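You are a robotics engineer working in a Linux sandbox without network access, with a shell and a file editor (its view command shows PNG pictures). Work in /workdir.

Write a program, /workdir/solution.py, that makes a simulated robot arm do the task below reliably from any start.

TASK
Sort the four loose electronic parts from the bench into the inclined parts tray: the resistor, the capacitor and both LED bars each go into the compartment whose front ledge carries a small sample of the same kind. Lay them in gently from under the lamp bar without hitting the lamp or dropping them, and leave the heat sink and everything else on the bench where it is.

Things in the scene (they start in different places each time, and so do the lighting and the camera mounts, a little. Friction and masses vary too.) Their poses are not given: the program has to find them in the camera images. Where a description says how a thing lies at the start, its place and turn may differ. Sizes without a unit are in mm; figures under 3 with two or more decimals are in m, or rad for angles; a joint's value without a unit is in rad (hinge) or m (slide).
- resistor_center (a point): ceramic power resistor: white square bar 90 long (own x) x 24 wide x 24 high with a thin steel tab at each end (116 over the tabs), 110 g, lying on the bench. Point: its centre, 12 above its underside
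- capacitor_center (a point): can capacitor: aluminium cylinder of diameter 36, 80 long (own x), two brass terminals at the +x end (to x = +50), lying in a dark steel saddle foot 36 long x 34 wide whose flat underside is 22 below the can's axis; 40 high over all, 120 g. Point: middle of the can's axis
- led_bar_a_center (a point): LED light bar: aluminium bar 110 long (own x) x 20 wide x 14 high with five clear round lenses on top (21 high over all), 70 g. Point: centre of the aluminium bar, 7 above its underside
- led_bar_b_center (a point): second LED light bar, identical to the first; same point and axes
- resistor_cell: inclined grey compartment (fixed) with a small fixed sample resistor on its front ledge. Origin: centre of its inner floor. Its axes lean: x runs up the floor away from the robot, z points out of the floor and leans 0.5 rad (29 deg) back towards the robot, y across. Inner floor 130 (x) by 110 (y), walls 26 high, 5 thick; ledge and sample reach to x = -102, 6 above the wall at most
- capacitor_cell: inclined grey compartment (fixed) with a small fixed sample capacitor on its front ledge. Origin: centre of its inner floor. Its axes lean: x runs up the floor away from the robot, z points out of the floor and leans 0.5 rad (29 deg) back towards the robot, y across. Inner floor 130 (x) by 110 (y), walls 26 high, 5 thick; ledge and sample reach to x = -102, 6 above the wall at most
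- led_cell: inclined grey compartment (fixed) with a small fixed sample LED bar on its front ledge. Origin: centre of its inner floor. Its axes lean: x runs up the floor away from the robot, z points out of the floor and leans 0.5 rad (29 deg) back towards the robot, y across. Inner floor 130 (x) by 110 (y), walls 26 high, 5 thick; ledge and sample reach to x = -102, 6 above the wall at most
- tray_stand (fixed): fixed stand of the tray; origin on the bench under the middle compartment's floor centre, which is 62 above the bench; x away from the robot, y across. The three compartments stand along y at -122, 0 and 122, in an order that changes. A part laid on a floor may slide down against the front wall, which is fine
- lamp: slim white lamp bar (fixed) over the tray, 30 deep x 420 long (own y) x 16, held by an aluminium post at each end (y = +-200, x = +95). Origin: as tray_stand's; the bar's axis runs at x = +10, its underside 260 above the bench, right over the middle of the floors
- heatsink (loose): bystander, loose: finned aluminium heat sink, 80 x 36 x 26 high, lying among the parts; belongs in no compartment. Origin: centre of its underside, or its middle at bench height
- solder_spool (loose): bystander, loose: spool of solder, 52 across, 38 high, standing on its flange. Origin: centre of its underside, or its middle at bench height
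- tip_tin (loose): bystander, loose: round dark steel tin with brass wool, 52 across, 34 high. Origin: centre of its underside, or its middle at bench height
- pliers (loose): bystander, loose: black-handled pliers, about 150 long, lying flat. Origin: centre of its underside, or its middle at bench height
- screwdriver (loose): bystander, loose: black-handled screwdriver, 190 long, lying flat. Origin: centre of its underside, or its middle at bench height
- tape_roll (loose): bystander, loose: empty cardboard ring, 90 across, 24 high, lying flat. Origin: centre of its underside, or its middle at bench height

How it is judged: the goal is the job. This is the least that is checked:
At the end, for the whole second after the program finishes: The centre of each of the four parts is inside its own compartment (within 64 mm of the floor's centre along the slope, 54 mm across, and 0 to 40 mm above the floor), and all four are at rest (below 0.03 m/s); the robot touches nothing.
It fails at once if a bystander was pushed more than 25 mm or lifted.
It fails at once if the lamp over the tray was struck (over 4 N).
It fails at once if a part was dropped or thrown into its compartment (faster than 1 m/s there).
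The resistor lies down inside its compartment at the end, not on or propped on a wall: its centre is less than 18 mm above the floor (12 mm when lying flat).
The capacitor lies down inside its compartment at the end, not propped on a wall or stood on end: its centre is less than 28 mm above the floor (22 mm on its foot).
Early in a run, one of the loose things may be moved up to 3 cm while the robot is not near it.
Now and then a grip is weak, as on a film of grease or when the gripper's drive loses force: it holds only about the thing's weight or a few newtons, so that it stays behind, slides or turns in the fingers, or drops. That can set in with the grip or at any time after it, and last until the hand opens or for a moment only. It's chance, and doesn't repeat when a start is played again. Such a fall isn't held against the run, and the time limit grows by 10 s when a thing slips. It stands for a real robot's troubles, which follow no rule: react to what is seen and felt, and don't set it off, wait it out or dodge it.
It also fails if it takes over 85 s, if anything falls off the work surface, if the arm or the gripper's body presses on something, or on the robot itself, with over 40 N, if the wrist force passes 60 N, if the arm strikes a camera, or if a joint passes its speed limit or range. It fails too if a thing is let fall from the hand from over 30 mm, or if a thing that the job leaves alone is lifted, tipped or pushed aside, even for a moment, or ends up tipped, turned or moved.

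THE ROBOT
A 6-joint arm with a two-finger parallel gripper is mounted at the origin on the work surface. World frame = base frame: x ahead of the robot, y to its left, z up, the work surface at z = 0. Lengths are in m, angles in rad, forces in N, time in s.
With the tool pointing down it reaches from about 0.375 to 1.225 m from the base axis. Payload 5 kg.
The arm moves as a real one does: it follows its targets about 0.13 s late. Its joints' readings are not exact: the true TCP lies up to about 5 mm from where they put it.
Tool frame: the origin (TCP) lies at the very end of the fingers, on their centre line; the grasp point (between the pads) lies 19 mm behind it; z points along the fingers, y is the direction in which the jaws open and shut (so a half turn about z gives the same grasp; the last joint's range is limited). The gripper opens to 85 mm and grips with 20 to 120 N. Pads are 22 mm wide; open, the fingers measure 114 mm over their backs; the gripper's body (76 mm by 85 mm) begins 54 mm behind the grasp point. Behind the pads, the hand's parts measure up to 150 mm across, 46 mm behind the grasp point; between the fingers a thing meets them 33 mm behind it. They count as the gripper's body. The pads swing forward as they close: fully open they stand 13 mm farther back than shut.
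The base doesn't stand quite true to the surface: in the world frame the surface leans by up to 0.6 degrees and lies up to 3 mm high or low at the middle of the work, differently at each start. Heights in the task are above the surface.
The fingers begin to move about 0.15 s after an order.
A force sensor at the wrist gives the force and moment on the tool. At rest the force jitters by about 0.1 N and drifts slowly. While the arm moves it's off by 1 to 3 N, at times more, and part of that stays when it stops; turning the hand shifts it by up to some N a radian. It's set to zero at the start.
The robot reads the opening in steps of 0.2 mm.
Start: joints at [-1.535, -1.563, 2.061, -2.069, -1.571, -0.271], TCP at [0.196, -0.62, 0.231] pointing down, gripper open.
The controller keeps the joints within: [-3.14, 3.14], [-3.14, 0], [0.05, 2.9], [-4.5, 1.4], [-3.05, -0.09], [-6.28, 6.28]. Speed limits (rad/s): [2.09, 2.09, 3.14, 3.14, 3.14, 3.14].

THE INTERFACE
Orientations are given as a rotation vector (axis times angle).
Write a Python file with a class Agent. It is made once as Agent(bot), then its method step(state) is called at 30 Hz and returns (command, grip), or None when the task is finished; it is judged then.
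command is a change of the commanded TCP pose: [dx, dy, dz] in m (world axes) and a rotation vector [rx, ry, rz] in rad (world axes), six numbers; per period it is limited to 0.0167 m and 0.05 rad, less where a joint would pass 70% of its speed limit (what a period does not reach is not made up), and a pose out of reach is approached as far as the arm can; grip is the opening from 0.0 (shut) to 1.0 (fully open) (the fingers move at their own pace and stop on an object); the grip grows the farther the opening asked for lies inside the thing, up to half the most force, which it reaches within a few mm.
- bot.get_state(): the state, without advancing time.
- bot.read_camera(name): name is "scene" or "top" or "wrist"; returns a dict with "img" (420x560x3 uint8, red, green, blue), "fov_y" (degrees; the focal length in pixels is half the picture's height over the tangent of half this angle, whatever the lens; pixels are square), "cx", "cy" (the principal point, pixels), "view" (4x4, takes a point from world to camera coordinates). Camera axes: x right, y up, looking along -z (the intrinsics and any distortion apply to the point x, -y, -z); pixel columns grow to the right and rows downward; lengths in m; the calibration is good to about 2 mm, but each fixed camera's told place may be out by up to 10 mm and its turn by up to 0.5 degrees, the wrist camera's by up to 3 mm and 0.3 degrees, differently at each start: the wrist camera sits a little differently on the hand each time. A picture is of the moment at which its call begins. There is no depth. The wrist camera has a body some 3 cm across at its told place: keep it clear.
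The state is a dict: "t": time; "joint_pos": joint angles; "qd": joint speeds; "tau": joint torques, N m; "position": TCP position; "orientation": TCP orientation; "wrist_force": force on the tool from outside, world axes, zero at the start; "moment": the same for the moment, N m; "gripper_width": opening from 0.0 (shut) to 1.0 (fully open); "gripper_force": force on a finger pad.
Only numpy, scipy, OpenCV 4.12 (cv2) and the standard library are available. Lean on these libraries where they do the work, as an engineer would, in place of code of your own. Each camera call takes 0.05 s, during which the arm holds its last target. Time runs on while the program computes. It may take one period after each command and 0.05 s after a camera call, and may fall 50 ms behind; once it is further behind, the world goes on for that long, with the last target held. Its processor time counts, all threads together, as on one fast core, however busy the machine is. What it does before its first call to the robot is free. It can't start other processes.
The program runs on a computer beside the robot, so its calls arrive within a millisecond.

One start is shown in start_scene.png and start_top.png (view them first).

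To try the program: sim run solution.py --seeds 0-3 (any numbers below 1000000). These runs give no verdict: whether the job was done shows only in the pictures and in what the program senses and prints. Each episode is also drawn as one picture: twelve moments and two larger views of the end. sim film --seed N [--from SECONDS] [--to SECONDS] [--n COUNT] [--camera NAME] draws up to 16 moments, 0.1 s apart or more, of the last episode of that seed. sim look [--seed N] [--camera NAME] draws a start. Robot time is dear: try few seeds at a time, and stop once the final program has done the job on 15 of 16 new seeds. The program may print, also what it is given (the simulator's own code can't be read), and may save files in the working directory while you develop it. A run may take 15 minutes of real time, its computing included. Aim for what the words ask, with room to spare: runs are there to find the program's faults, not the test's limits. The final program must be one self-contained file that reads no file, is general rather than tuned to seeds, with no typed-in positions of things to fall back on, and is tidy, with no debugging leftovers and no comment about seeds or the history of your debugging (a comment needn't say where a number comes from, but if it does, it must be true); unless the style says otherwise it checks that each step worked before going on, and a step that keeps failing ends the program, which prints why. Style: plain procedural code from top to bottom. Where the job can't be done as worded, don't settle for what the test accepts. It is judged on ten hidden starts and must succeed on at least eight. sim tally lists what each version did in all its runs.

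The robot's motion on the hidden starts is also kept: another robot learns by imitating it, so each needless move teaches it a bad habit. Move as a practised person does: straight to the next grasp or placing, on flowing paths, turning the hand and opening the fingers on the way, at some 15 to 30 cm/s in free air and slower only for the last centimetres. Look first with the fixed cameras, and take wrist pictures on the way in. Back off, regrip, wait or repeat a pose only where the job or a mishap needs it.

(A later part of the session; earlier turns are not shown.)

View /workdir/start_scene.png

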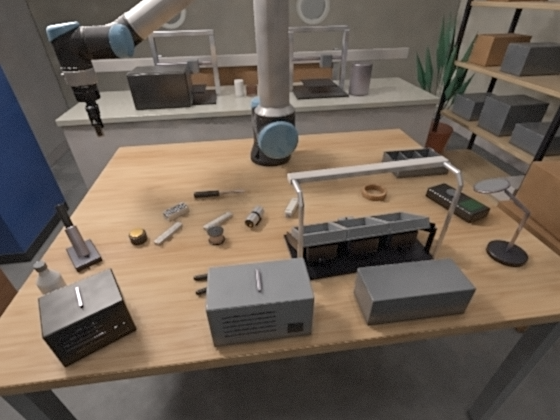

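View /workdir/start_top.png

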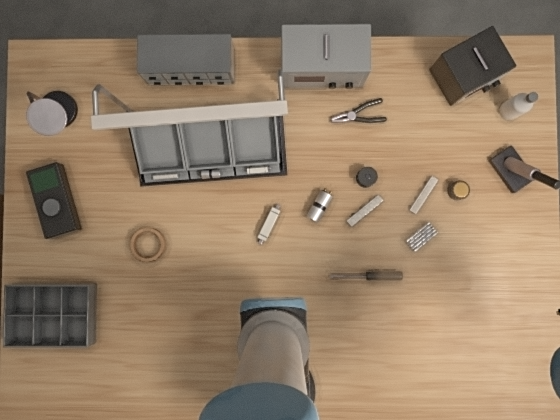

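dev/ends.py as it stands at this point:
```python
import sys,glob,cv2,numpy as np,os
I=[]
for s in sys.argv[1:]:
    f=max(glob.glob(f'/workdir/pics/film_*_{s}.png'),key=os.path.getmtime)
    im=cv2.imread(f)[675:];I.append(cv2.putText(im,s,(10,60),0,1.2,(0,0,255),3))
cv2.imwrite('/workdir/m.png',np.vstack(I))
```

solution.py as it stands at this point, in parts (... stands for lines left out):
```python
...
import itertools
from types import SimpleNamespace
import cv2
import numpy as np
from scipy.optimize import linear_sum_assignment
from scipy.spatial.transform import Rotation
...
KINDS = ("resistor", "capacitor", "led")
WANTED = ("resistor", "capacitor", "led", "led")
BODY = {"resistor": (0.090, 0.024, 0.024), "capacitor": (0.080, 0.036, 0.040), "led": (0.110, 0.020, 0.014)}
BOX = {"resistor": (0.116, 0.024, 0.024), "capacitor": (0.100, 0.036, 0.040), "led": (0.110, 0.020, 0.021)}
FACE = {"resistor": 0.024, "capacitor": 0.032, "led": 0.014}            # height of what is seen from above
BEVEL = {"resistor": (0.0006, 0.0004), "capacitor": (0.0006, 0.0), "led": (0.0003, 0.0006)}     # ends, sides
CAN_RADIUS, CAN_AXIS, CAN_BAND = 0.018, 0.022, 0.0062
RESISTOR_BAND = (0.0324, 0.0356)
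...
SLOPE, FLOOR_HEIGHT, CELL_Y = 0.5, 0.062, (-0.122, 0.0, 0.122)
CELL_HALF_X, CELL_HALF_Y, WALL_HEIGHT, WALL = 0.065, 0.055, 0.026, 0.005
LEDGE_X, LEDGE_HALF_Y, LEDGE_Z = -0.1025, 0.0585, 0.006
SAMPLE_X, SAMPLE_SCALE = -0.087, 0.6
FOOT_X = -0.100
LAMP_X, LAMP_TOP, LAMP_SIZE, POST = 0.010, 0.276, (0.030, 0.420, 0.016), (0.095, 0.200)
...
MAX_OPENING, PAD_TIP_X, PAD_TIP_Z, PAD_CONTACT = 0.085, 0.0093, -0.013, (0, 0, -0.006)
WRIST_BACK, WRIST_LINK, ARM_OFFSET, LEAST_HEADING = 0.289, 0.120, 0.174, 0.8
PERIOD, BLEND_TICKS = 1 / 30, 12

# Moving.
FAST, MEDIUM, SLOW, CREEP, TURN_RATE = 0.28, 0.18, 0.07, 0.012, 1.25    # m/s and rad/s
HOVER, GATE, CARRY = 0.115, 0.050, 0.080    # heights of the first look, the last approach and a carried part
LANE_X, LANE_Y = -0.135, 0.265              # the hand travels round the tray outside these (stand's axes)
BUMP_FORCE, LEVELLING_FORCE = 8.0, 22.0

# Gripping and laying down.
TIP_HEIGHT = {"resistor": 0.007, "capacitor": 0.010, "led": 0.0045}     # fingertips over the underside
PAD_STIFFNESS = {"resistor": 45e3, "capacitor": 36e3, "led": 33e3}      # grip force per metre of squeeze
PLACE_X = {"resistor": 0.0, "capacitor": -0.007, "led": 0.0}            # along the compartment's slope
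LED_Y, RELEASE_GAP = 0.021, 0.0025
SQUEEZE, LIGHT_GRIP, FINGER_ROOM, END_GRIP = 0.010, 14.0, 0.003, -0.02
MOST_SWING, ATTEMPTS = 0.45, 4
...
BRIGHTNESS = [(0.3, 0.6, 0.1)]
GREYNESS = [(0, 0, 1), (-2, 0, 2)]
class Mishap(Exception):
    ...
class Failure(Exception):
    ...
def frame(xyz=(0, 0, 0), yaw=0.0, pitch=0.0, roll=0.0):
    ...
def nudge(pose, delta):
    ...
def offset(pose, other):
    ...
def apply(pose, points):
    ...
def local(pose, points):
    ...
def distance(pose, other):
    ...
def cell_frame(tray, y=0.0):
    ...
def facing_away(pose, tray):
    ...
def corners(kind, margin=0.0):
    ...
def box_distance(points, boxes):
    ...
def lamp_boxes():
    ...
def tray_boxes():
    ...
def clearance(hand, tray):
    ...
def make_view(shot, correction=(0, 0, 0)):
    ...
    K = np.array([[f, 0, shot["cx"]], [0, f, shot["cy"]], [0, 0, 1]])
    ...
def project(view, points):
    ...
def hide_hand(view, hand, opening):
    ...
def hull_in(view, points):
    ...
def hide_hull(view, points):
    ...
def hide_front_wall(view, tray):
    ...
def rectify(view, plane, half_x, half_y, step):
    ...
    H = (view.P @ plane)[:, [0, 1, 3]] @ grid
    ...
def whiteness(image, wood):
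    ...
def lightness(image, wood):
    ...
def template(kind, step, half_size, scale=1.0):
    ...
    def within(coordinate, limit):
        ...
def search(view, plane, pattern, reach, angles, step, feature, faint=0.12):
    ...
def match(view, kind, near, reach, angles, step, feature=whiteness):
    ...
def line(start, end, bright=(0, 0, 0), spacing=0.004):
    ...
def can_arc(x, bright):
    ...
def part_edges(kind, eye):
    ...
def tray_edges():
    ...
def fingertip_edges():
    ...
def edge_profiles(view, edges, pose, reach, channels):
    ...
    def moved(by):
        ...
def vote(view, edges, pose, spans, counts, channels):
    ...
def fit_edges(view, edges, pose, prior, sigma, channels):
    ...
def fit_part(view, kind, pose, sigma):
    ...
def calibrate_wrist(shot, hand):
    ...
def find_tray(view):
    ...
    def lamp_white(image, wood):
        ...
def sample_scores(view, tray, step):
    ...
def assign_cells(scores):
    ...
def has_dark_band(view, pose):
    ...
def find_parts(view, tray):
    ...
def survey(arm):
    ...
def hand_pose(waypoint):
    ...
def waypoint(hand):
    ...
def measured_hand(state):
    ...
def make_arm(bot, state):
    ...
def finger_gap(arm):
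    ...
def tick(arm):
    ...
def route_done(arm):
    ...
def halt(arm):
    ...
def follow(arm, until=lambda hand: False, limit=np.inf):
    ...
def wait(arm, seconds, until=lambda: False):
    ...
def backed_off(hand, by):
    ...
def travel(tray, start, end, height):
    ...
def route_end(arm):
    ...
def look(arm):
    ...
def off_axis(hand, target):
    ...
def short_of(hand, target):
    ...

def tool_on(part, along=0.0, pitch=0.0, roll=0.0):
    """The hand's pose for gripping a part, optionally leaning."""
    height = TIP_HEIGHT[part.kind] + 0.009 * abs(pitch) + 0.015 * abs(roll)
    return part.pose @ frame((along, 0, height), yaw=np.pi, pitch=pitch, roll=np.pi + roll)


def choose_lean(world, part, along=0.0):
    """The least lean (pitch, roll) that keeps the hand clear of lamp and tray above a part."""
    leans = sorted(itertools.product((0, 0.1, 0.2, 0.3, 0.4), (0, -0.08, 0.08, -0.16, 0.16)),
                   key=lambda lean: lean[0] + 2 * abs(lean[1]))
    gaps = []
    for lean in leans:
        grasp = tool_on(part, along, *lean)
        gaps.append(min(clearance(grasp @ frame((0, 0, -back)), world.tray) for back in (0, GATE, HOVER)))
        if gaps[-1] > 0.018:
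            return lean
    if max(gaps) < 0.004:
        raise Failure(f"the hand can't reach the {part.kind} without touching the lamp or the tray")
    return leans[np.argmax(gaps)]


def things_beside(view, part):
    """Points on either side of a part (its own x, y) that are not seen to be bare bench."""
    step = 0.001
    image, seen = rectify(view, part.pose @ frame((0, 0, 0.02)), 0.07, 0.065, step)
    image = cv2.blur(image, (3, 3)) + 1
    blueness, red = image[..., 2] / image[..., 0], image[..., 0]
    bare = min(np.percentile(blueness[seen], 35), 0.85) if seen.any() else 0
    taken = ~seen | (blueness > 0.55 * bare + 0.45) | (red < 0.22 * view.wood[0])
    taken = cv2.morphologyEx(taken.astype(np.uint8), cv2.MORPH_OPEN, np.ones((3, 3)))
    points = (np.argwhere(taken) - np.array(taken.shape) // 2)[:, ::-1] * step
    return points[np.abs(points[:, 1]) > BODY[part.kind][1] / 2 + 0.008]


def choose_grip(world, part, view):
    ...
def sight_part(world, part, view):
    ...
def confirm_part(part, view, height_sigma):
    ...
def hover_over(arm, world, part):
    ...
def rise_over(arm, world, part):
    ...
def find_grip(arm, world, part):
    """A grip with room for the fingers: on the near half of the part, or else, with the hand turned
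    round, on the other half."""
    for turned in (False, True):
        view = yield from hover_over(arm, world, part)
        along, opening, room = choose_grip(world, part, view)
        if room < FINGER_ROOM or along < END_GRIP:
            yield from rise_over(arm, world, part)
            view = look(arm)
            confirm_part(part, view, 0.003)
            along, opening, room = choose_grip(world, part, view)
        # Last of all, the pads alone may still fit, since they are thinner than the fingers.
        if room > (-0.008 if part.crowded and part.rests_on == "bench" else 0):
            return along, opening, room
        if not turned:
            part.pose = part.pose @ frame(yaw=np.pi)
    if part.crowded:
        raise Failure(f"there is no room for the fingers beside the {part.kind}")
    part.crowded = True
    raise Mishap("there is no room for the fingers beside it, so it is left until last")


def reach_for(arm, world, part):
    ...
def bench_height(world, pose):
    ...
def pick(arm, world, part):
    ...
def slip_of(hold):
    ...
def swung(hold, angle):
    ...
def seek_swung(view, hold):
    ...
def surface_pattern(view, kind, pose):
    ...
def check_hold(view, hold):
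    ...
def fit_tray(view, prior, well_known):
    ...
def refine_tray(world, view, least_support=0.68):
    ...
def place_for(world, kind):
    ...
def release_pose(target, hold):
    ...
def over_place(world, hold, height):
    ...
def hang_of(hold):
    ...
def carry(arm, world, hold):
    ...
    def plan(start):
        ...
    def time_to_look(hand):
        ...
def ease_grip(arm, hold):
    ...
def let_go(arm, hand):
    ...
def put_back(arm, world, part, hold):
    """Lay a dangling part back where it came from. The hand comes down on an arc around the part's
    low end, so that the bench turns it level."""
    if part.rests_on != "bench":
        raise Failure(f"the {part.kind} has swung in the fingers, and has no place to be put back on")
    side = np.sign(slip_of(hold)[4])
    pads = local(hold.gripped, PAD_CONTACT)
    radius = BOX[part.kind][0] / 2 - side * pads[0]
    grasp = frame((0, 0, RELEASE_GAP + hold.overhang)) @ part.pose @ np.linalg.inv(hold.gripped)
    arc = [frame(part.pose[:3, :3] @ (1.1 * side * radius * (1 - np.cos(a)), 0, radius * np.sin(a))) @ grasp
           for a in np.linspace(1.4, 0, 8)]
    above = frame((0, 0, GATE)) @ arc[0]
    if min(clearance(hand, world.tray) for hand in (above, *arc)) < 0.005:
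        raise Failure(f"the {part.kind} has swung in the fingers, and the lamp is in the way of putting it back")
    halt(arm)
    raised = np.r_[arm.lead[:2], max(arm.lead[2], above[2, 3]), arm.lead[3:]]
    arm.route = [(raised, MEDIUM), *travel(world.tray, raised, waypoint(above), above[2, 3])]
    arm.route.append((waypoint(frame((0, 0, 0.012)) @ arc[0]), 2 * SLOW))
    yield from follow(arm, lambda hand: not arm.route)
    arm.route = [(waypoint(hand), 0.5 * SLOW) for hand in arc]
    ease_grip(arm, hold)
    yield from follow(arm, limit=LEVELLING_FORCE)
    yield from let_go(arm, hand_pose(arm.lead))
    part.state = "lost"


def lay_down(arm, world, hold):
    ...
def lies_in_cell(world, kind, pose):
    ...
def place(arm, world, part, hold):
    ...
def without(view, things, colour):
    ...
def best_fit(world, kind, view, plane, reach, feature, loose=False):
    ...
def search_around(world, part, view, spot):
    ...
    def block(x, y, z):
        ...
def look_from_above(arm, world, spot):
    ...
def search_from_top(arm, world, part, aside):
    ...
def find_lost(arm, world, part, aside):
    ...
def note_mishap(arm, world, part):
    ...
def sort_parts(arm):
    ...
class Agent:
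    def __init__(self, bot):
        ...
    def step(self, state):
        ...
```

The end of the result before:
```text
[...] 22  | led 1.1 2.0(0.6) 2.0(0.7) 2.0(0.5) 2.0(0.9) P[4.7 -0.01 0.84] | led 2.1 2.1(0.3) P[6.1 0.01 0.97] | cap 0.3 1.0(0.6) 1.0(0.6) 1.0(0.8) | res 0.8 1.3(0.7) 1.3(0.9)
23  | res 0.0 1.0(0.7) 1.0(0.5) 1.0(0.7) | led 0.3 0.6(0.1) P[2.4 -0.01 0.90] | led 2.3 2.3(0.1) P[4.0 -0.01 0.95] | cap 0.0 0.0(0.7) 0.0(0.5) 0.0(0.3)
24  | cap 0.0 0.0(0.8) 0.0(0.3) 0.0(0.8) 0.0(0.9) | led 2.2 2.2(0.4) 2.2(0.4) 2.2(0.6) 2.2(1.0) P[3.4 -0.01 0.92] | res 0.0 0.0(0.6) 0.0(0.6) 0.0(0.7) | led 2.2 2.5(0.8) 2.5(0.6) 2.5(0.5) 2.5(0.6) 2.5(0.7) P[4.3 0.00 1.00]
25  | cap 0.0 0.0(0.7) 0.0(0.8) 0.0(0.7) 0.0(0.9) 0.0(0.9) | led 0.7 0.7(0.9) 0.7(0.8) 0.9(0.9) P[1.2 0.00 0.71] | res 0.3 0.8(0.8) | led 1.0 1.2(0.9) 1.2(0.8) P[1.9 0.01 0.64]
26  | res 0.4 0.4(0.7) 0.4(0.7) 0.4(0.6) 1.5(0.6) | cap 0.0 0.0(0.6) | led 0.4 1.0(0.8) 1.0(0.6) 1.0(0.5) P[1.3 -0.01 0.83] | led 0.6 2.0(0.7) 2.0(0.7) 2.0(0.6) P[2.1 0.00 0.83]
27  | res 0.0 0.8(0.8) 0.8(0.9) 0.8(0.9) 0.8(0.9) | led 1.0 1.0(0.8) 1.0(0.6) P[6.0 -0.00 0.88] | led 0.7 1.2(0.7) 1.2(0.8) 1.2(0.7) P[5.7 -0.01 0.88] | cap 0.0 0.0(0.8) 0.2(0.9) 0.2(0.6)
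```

```bash
cd /workdir && md5sum solution.py; sim run solution.py --seeds 108-111 | grep -v drawn; python3 dev/ends.py 108 109 110 111
```

View /workdir/m.png

```text
c55c0f75812de9fe17096aa010cdd35a  solution.py
seed 108: ran (30.66 s, 0.24 s of it while the program computed)
  peaks (forces smoothed over 0.04 s; joint_speed as a share of its limit): {'wrist_N': 10.69, 'joint_speed': 0.52}
  printed:
    8.9 s: led lies in its compartment
    14.9 s: led lies in its compartment
    21.3 s: resistor lies in its compartment
    29.0 s: capacitor lies in its compartment
seed 109: ran (32.99 s, 0.29 s of it while the program computed)
  peaks (forces smoothed over 0.04 s; joint_speed as a share of its limit): {'wrist_N': 10.11, 'joint_speed': 0.48}
  printed:
    8.8 s: resistor lies in its compartment
    15.5 s: led lies in its compartment
    23.1 s: capacitor lies in its compartment
    31.3 s: led lies in its compartment
seed 110: ran (30.78 s, 0.45 s of it while the program computed)
  peaks (forces smoothed over 0.04 s; joint_speed as a share of its limit): {'wrist_N': 11.64, 'joint_speed': 0.49}
  printed:
    9.0 s: led lies in its compartment
    15.2 s: led lies in its compartment
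    21.0 s: capacitor lies in its compartment
    29.1 s: resistor lies in its compartment
seed 111: ran (29.75 s, 0.47 s of it while the program computed)
  peaks (forces smoothed over 0.04 s; joint_speed as a share of its limit): {'wrist_N': 10.67, 'joint_speed': 0.48}
  printed:
    9.0 s: resistor lies in its compartment
    15.9 s: led lies in its compartment
    21.5 s: led lies in its compartment
    28.1 s: capacitor lies in its compartment
4 run
```

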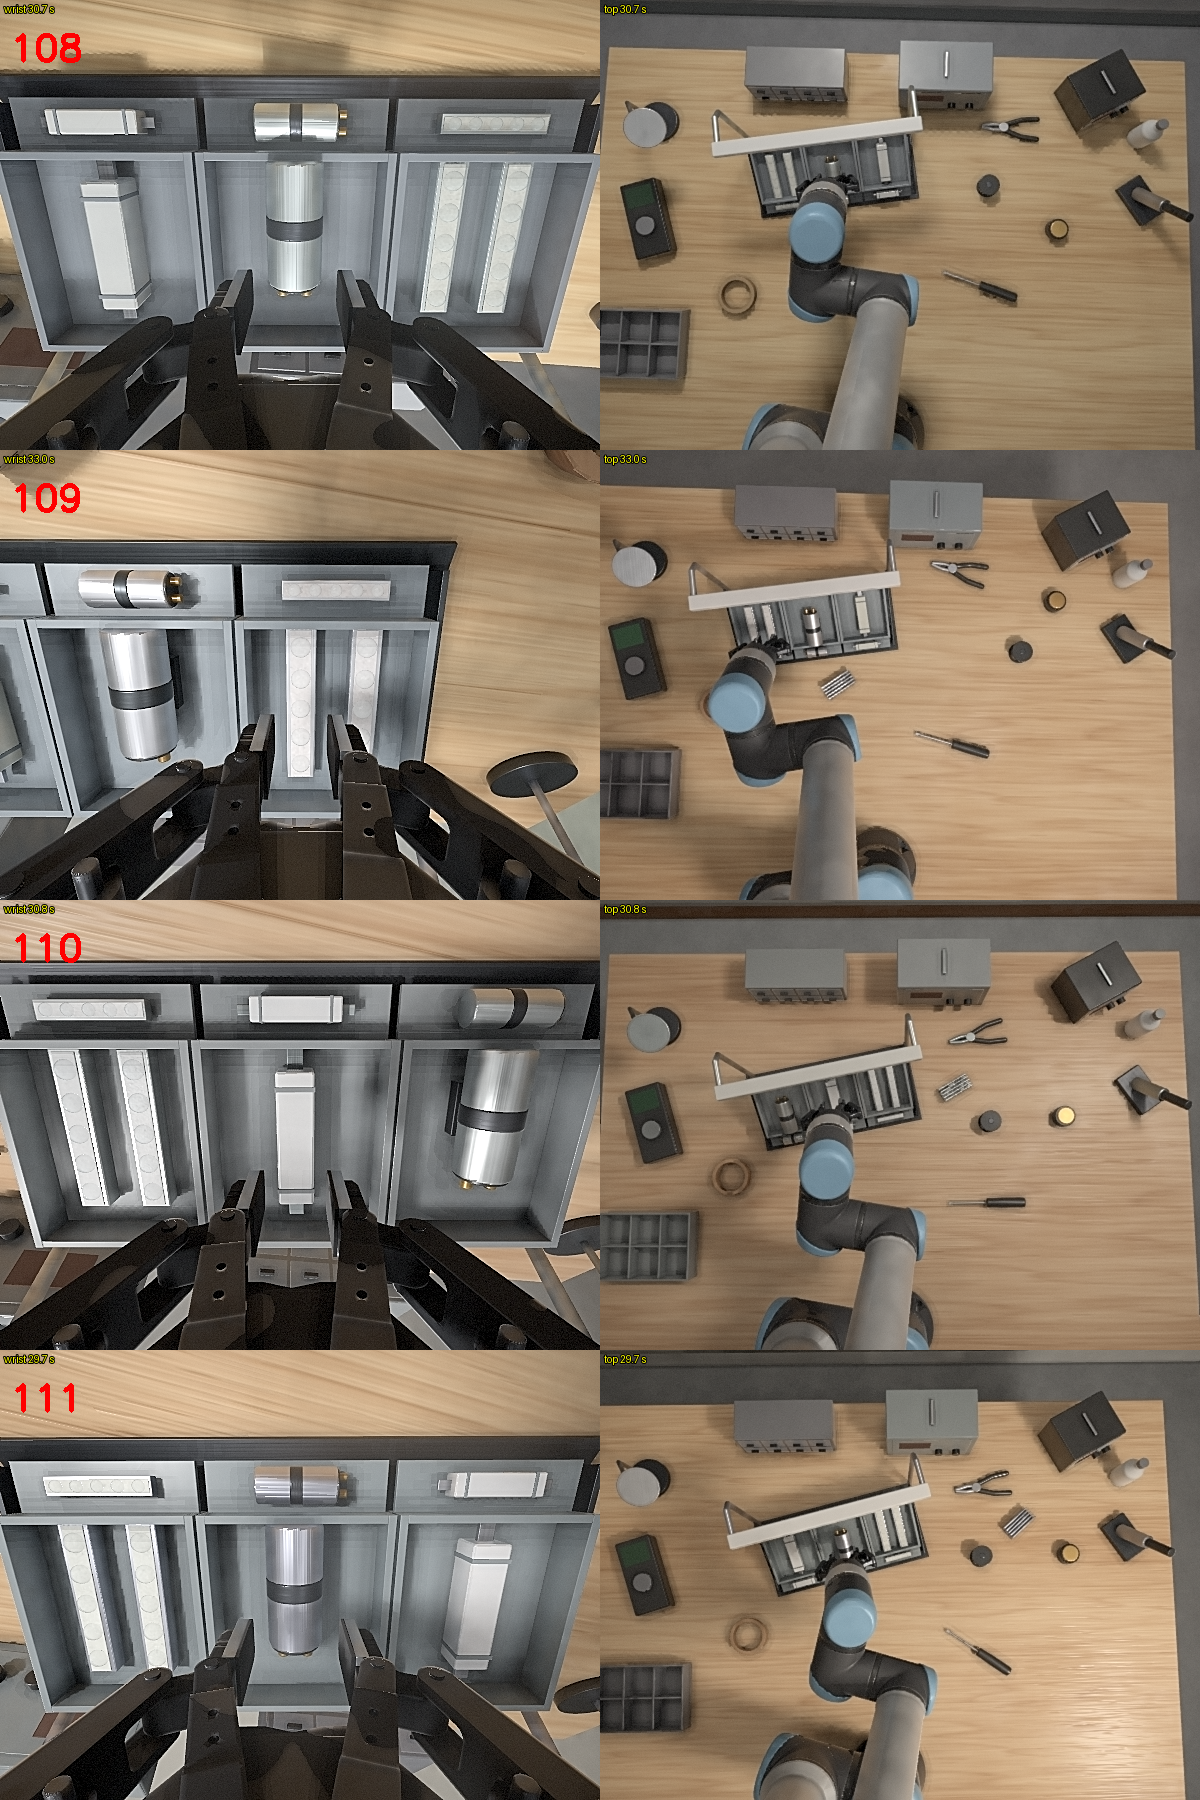

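```bash
cd /workdir && sim run solution.py --seeds 112-115 | grep -v drawn; python3 dev/ends.py 112 113 114 115
```

View /workdir/m.png

```text
seed 112: ran (12.47 s, 0.58 s of it while the program computed)
  peaks (forces smoothed over 0.04 s; joint_speed as a share of its limit): {'wrist_N': 9.01, 'joint_speed': 0.47}
  printed:
    11.1 s: capacitor lies in its compartment
    stopped: the hand can't reach the led without touching the lamp or the tray
seed 113: ran (28.87 s, 0.23 s of it while the program computed)
  peaks (forces smoothed over 0.04 s; joint_speed as a share of its limit): {'wrist_N': 10.42, 'joint_speed': 0.51}
  printed:
    8.4 s: led lies in its compartment
    13.8 s: led lies in its compartment
    20.1 s: resistor lies in its compartment
    27.2 s: capacitor lies in its compartment
seed 114: ran (30.85 s, 0.33 s of it while the program computed)
  peaks (forces smoothed over 0.04 s; joint_speed as a share of its limit): {'wrist_N': 10.6, 'joint_speed': 0.54}
  printed:
    9.1 s: led lies in its compartment
    14.7 s: led lies in its compartment
    21.8 s: resistor lies in its compartment
    29.2 s: capacitor lies in its compartment
seed 115: ran (33.66 s, 0.33 s of it while the program computed)
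  peaks (forces smoothed over 0.04 s; joint_speed as a share of its limit): {'wrist_N': 10.26, 'joint_speed': 0.46}
  printed:
    9.2 s: led lies in its compartment
    15.7 s: resistor lies in its compartment
    23.5 s: led lies in its compartment
    32.0 s: capacitor lies in its compartment
4 run
```

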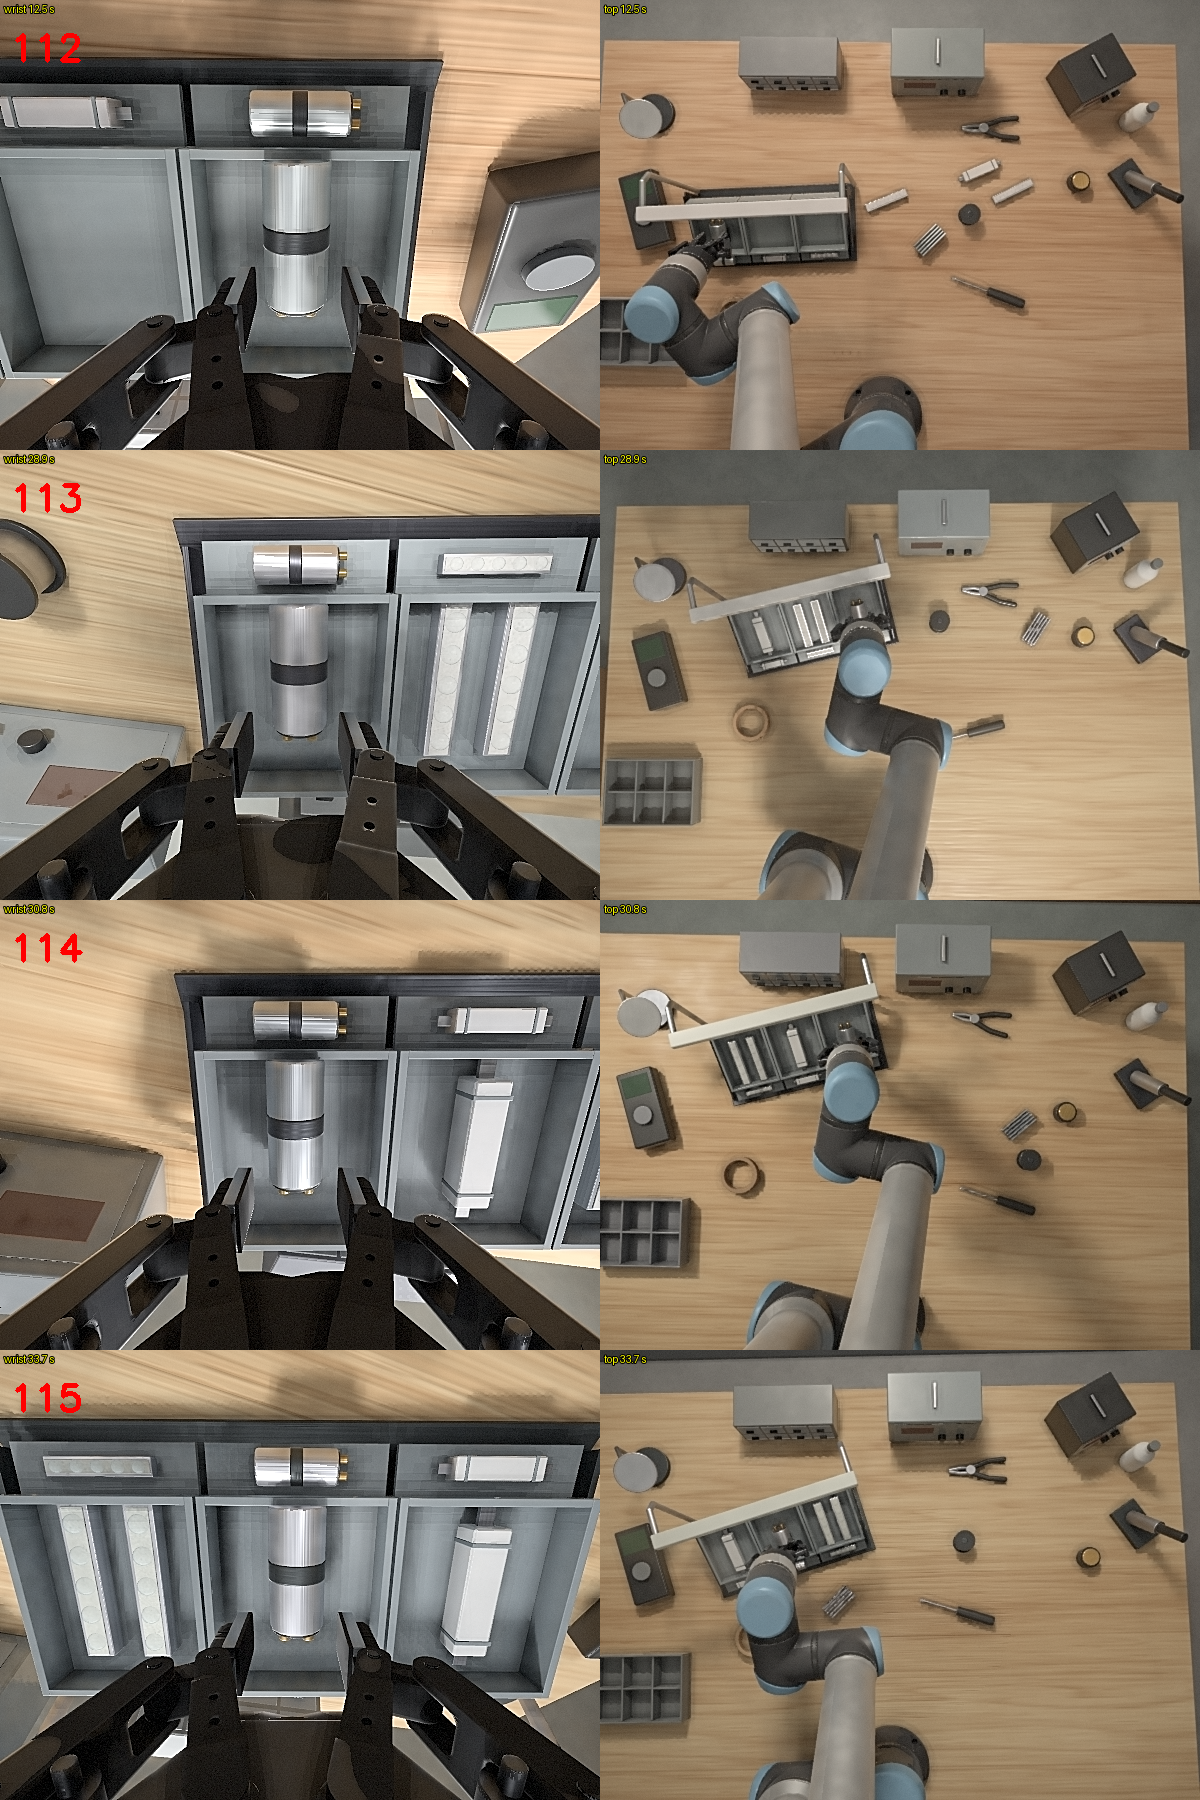

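```bash
cd /workdir && cat dev/t7.py; cat dev/t1.py; sim look --seed 112 --camera top
```

```text
# offline: kinematic dry run of the routes over all saved layouts
import sys;sys.path.insert(0,'.')
from solution import *
import solution as S,pickle
np.set_printoptions(precision=3,suppress=True,linewidth=170)
Ls=pickle.load(open('dev/data/layouts.pkl','rb'))
def q3(h):
    w=apply(h,(0,0,-WRIST_BACK));b=np.arctan2(w[1],w[0])-np.arcsin(ARM_OFFSET/np.hypot(*w[:2]))
    l=np.cross(h[:3,2],(np.sin(b),-np.cos(b),0));p=w+WRIST_LINK*l/np.linalg.norm(l)
    r=p[0]*np.cos(b)+p[1]*np.sin(b);d=np.hypot(r,p[2]-.1807)
    return np.arccos((d*d-.6127**2-.57155**2)/(2*.6127*.57155)),b,r
h=hand_pose(np.array([.1963,-.6197,.2313,5.02,0,0]));print(q3(h),'expect 2.061,-1.535')
rows=[]
for n,(tray,a,F) in enumerate(Ls):
    sm=np.zeros((3,3))
    for j,k in enumerate(KINDS): sm[CELL_Y.index(a[k]),j]=1
    parts=[SimpleNamespace(kind=k,pose=p,state='waiting') for s,k,p in F[:4]]
    w=SimpleNamespace(tray=tray,tray_checked=True,samples=sm,parts=parts)
    arm=make_arm(None,dict(position=np.array([.1963,-.6197,.2313]),orientation=np.array([2.5347,-1.8559,0])))
    T=0;rec=[]
    def run(hold=None):
        global T
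        while not route_done(arm):
            for _ in tick(arm): pass
            T+=PERIOD;H=hand_pose(arm.sent)
            pc=1
            if hold is not None:
                c=corners(hold.kind);c=np.vstack([c,c*(0,1,1),c*(.5,1,1)]);c=apply(H@hold.in_hand,c)
                if local(cell_frame(tray),H[:3,3])[2]>.03 and H[2,3]>.05: pc=box_distance(local(cell_frame(tray),c),tray_boxes()).min()
            rec.append((clearance(H,tray),pc,*q3(H),arm.sent[3]))
    for _ in range(4):
        p=min((p for p in parts if p.state!='placed'),key=lambda p:distance(p.pose,hand_pose(arm.lead)))
        lean=choose_lean(w,p);g=tool_on(p,0,*lean)
        if lean!=(0,0):print(n,p.kind,'lean',lean,local(tray,p.pose[:3,3]),round(clearance(g,tray),3))
        arm.route+=travel(tray,route_end(arm),backed_off(g,HOVER),HOVER-.01)+[(backed_off(g,GATE),MEDIUM),(waypoint(g),SLOW)];run()
        ih=np.linalg.inv(tool_on(p,0,lean[0]))@p.pose;hold=SimpleNamespace(kind=p.kind,gripped=ih,in_hand=ih,overhang=0,slipped=False)
        arm.route=[(backed_off(g,GATE+.01),MEDIUM)];arm.route+=travel(tray,route_end(arm),over_place(w,hold,GATE),CARRY+.007)
        r=release_pose(place_for(w,p.kind),hold);arm.route+=[(over_place(w,hold,.036),2*SLOW),(waypoint(r),SLOW)];run(hold)
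        p.pose=place_for(w,p.kind);p.state='placed';arm.route=[(backed_off(r,.02),SLOW),(backed_off(r,GATE+.01),MEDIUM)]
    rec=np.array(rec);d=np.abs(np.diff(rec[:,2:4],axis=0)).max(0)*30;d6=np.abs(np.diff(rec[:,5]-rec[:,3])).max()*30
    rows.append((n,T,rec[:,0].min(),rec[:,1].min(),rec[:,2].max(),rec[:,4].min(),*d,d6))
R=np.array(rows);print('n T clear partclear q3 r q3d q1d q6d');print(R.min(0),R.max(0),R.mean(0),sep='\n')
print(R[np.argsort(R[:,2])[:5]]);print(R[np.argsort(-R[:,4])[:4]])
print('yaws',np.sort([np.degrees(np.arctan2(p[1,0],p[0,0])) for _,_,F in Ls for _,_,p in F[:4]])[[0,1,2,5,200,-5,-2,-1]])
import sys;sys.path.insert(0,'.')
from solution import *
import pickle,glob,time
np.set_printoptions(precision=2,suppress=True,linewidth=170)
d=pickle.load(open(sorted(glob.glob('dev/data/start_*'))[0],'rb'))['top']
out=[];ims=[]
for i in range(100):
    d['img']=cv2.imread(f'dev/data/top_{i}.png')[...,::-1];v=make_view(d)
    t=time.process_time();tray=find_tray(v)
    S=sample_scores(v,tray,.001);a=assign_cells(S)
    r=sorted([S[p,range(3)].sum() for p in itertools.permutations(range(3))]);lead=r[-1]-r[-2]
    F=find_parts(v,tray);t2=time.process_time()
    ks=sorted(f[1] for f in F)
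    print(i,tray[:2,3],'lead %.2f t %.2f'%(lead,t2-t),' '.join('%s %.2f'%(f[1][:3],f[0]) for f in F),'' if ks==sorted(WANTED) else '<<<<')
    out.append((tray,a,F))
    im=rectify(v,cell_frame(tray)@frame((SAMPLE_X,0,.018),yaw=np.pi/2),.18,.02,.0008)[0][...,::-1].astype(np.uint8).copy()
    for k,y in a.items(): cv2.putText(im,k[0],(int(225+y/.0008)-70,20),0,.6,(0,255,0),2)
    cv2.putText(im,str(i),(0,48),0,.45,(0,255,255),1)
    ims.append(im)
cv2.imwrite('m.png',np.hstack([np.vstack(ims[k:k+25]) for k in range(0,100,25)]))
pickle.dump(out,open('dev/data/layouts.pkl','wb'))
picture: /workdir/pics/look_147.png
```

```bash
cd /workdir && cp solution.py dev/v_108.py && python3 - <<'E'
s=open('solution.py').read()
def rep(a,b):
    global s
    assert s.count(a)==1,(s.count(a),a)
    s=s.replace(a,b)
old=s[s.index("def choose_lean("):s.index("def things_beside(")]
rep(old,'''def best_lean(world, part, along=0.0):
    """The least lean (pitch, roll) that keeps the hand well clear of lamp and tray above a part, or
    else the one that comes nearest to it; and the gap that it leaves."""
    leans = sorted(itertools.product((0, 0.1, 0.2, 0.3, 0.4), (0, -0.08, 0.08, -0.16, 0.16)),
                   key=lambda lean: lean[0] + 2 * abs(lean[1]))
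    gaps = []
    for lean in leans:
        grasp = tool_on(part, along, *lean)
        gaps.append(min(clearance(grasp @ frame((0, 0, -back)), world.tray) for back in (0, GATE, HOVER)))
        if gaps[-1] > GOOD_GAP:
            break
    return leans[np.argmax(gaps)], max(gaps)


def choose_lean(world, part, along=0.0):
    lean, gap = best_lean(world, part, along)
    if gap < LEAST_GAP:
        raise Mishap("the hand can't reach it without touching the lamp or the tray")
    return lean


def turn_round(world, part, least_gap):
    """Have the hand come from the part's other end, if that leaves more than the given gap."""
    turned = SimpleNamespace(kind=part.kind, pose=part.pose @ frame(yaw=np.pi))
    if best_lean(world, turned)[1] > least_gap:
        part.pose = turned.pose
    return part.pose is turned.pose


''')
rep('''    round, on the other half."""
    for turned in (False, True):
''','''    round, on the other half. The hand also turns round if its camera would come near the lamp."""
    gap = best_lean(world, part)[1]
    if gap < GOOD_GAP:
        turn_round(world, part, gap + 0.005)
    for turned in (False, True):
''')
rep('''        if not turned:
            part.pose = part.pose @ frame(yaw=np.pi)
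''','''        if turned or not turn_round(world, part, LEAST_GAP):
            break
''')
rep("BUMP_FORCE, LEVELLING_FORCE = 8.0, 22.0\n","GOOD_GAP, LEAST_GAP = 0.018, 0.005          # between the hand and the lamp\nBUMP_FORCE, LEVELLING_FORCE = 8.0, 22.0\n")
rep("for hand in (above, *arc)) < 0.005:","for hand in (above, *arc)) < LEAST_GAP:")
open('solution.py','w').write(s)

s=open('dev/t7.py').read()
rep("overhang=0,slipped=False","overhang=0,slipped=False,sag=0")
rep("        lean=choose_lean(w,p);g=tool_on(p,0,*lean)\n        if lean!=(0,0):print(n,p.kind,'lean',lean,local(tray,p.pose[:3,3]),round(clearance(g,tray),3))",
"""        gap=best_lean(w,p)[1];tu=gap<GOOD_GAP and turn_round(w,p,gap+.005)
        lean,gap=best_lean(w,p);g=tool_on(p,0,*lean);k0=len(rec)""")
rep("        p.pose=place_for","""        c=np.array(rec[k0:]);q=offset(tray,p.pose)
        if c[:,0].min()<.014 or c[:,1].min()<.002 or c[:,2].max()>2.85: print(n,p.kind,'turned' if tu else '',lean,q[[0,1,5]],'gap %.3f min %.3f at %d/%d part %.3f q3 %.2f'%(gap,c[:,0].min(),c[:,0].argmin(),len(c),c[:,1].min(),c[:,2].max()))
        NT[0]+=bool(tu)
        p.pose=place_for""")
rep("rows=[]","rows=[];NT=[0];rng=np.random.default_rng(1)\nQ=np.array([offset(t,p)[[0,1,5]] for t,_,F in Ls for _,_,p in F[:4]]);D=np.hypot(np.maximum(-.1-Q[:,0],0),np.maximum(-.195-Q[:,1],0));print(np.sort(D)[:12]);print(Q[np.argsort(D)[:12]])")
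rep("    w=SimpleNamespace(tray","""    for p in parts[:3]:
        d=rng.uniform(.055,.11);yaw=rng.uniform(-1.65,-.1)
        xy=(rng.uniform(-.12,.13),-.195-d) if rng.random()<.65 else (-.1-d,rng.uniform(-.25,0))
        p.pose=facing_away(frame(apply(tray,(*xy,0)),yaw=yaw),tray)
    w=SimpleNamespace(tray""")
s+="print('turned',NT)\n"
open('dev/t24.py','w').write(s)
E
OMP_NUM_THREADS=1 python3 dev/t24.py
```

```text
(np.float64(2.0620258630845916), np.float64(-1.5350063868828898), np.float64(0.5063272148006983)) expect 2.061,-1.535
[0.044 0.045 0.049 0.052 0.053 0.053 0.058 0.059 0.059 0.062 0.062 0.063]
[[-0.144 -0.104 -1.587]
 [-0.145  0.038 -1.652]
 [-0.148 -0.203 -1.252]
 [-0.137 -0.232 -1.172]
 [-0.153 -0.188 -1.242]
 [-0.153 -0.046 -1.347]
 [-0.158 -0.161 -1.317]
 [-0.159 -0.149 -1.342]
 [-0.147 -0.231 -1.437]
 [-0.132 -0.248 -0.757]
 [-0.162 -0.08  -1.267]
 [-0.163 -0.114 -1.457]]
0 led turned (0.2, 0.08) [ 0.117 -0.278  2.93 ] gap 0.021 min 0.013 at 152/247 part 0.010 q3 2.51
24 led turned (0.4, 0.08) [ 0.117 -0.254  2.832] gap 0.025 min 0.007 at 163/259 part 0.010 q3 2.57
64 resistor turned (0.4, 0.08) [ 0.103 -0.258  2.85 ] gap 0.023 min 0.007 at 151/249 part 0.007 q3 2.52
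94 resistor turned (0.3, 0) [ 0.087 -0.259  2.166] gap 0.023 min 0.023 at 133/231 part 0.007 q3 2.89
94 led turned (0.4, 0) [ 0.102 -0.262  2.71 ] gap 0.026 min 0.011 at 153/248 part 0.010 q3 2.92
n T clear partclear q3 r q3d q1d q6d
[ 0.    21.233  0.007  0.007  2.475  0.116  0.288  0.514  1.415]
[99.    30.233  0.039  0.007  2.919  0.366  0.79   0.893  1.985]
[49.5   25.264  0.026  0.007  2.633  0.273  0.547  0.653  1.667]
[[24.    27.367  0.007  0.007  2.603  0.309  0.79   0.612  1.748]
 [64.    29.4    0.007  0.007  2.554  0.337  0.775  0.609  1.719]
 [94.    28.067  0.011  0.007  2.919  0.116  0.678  0.893  1.985]
 [ 0.    25.8    0.013  0.007  2.61   0.291  0.629  0.649  1.817]
 [46.    27.967  0.015  0.007  2.519  0.354  0.571  0.568  1.597]]
[[94.    28.067  0.011  0.007  2.919  0.116  0.678  0.893  1.985]
 [66.    24.1    0.027  0.007  2.838  0.178  0.662  0.695  1.821]
 [89.    26.667  0.02   0.007  2.82   0.175  0.598  0.78   1.767]
 [72.    29.967  0.019  0.007  2.819  0.18   0.62   0.769  1.549]]
yaws [-90.619 -87.181 -87.181 -82.597 -49.366 -12.696 -12.696  -9.259]
turned [82]
```

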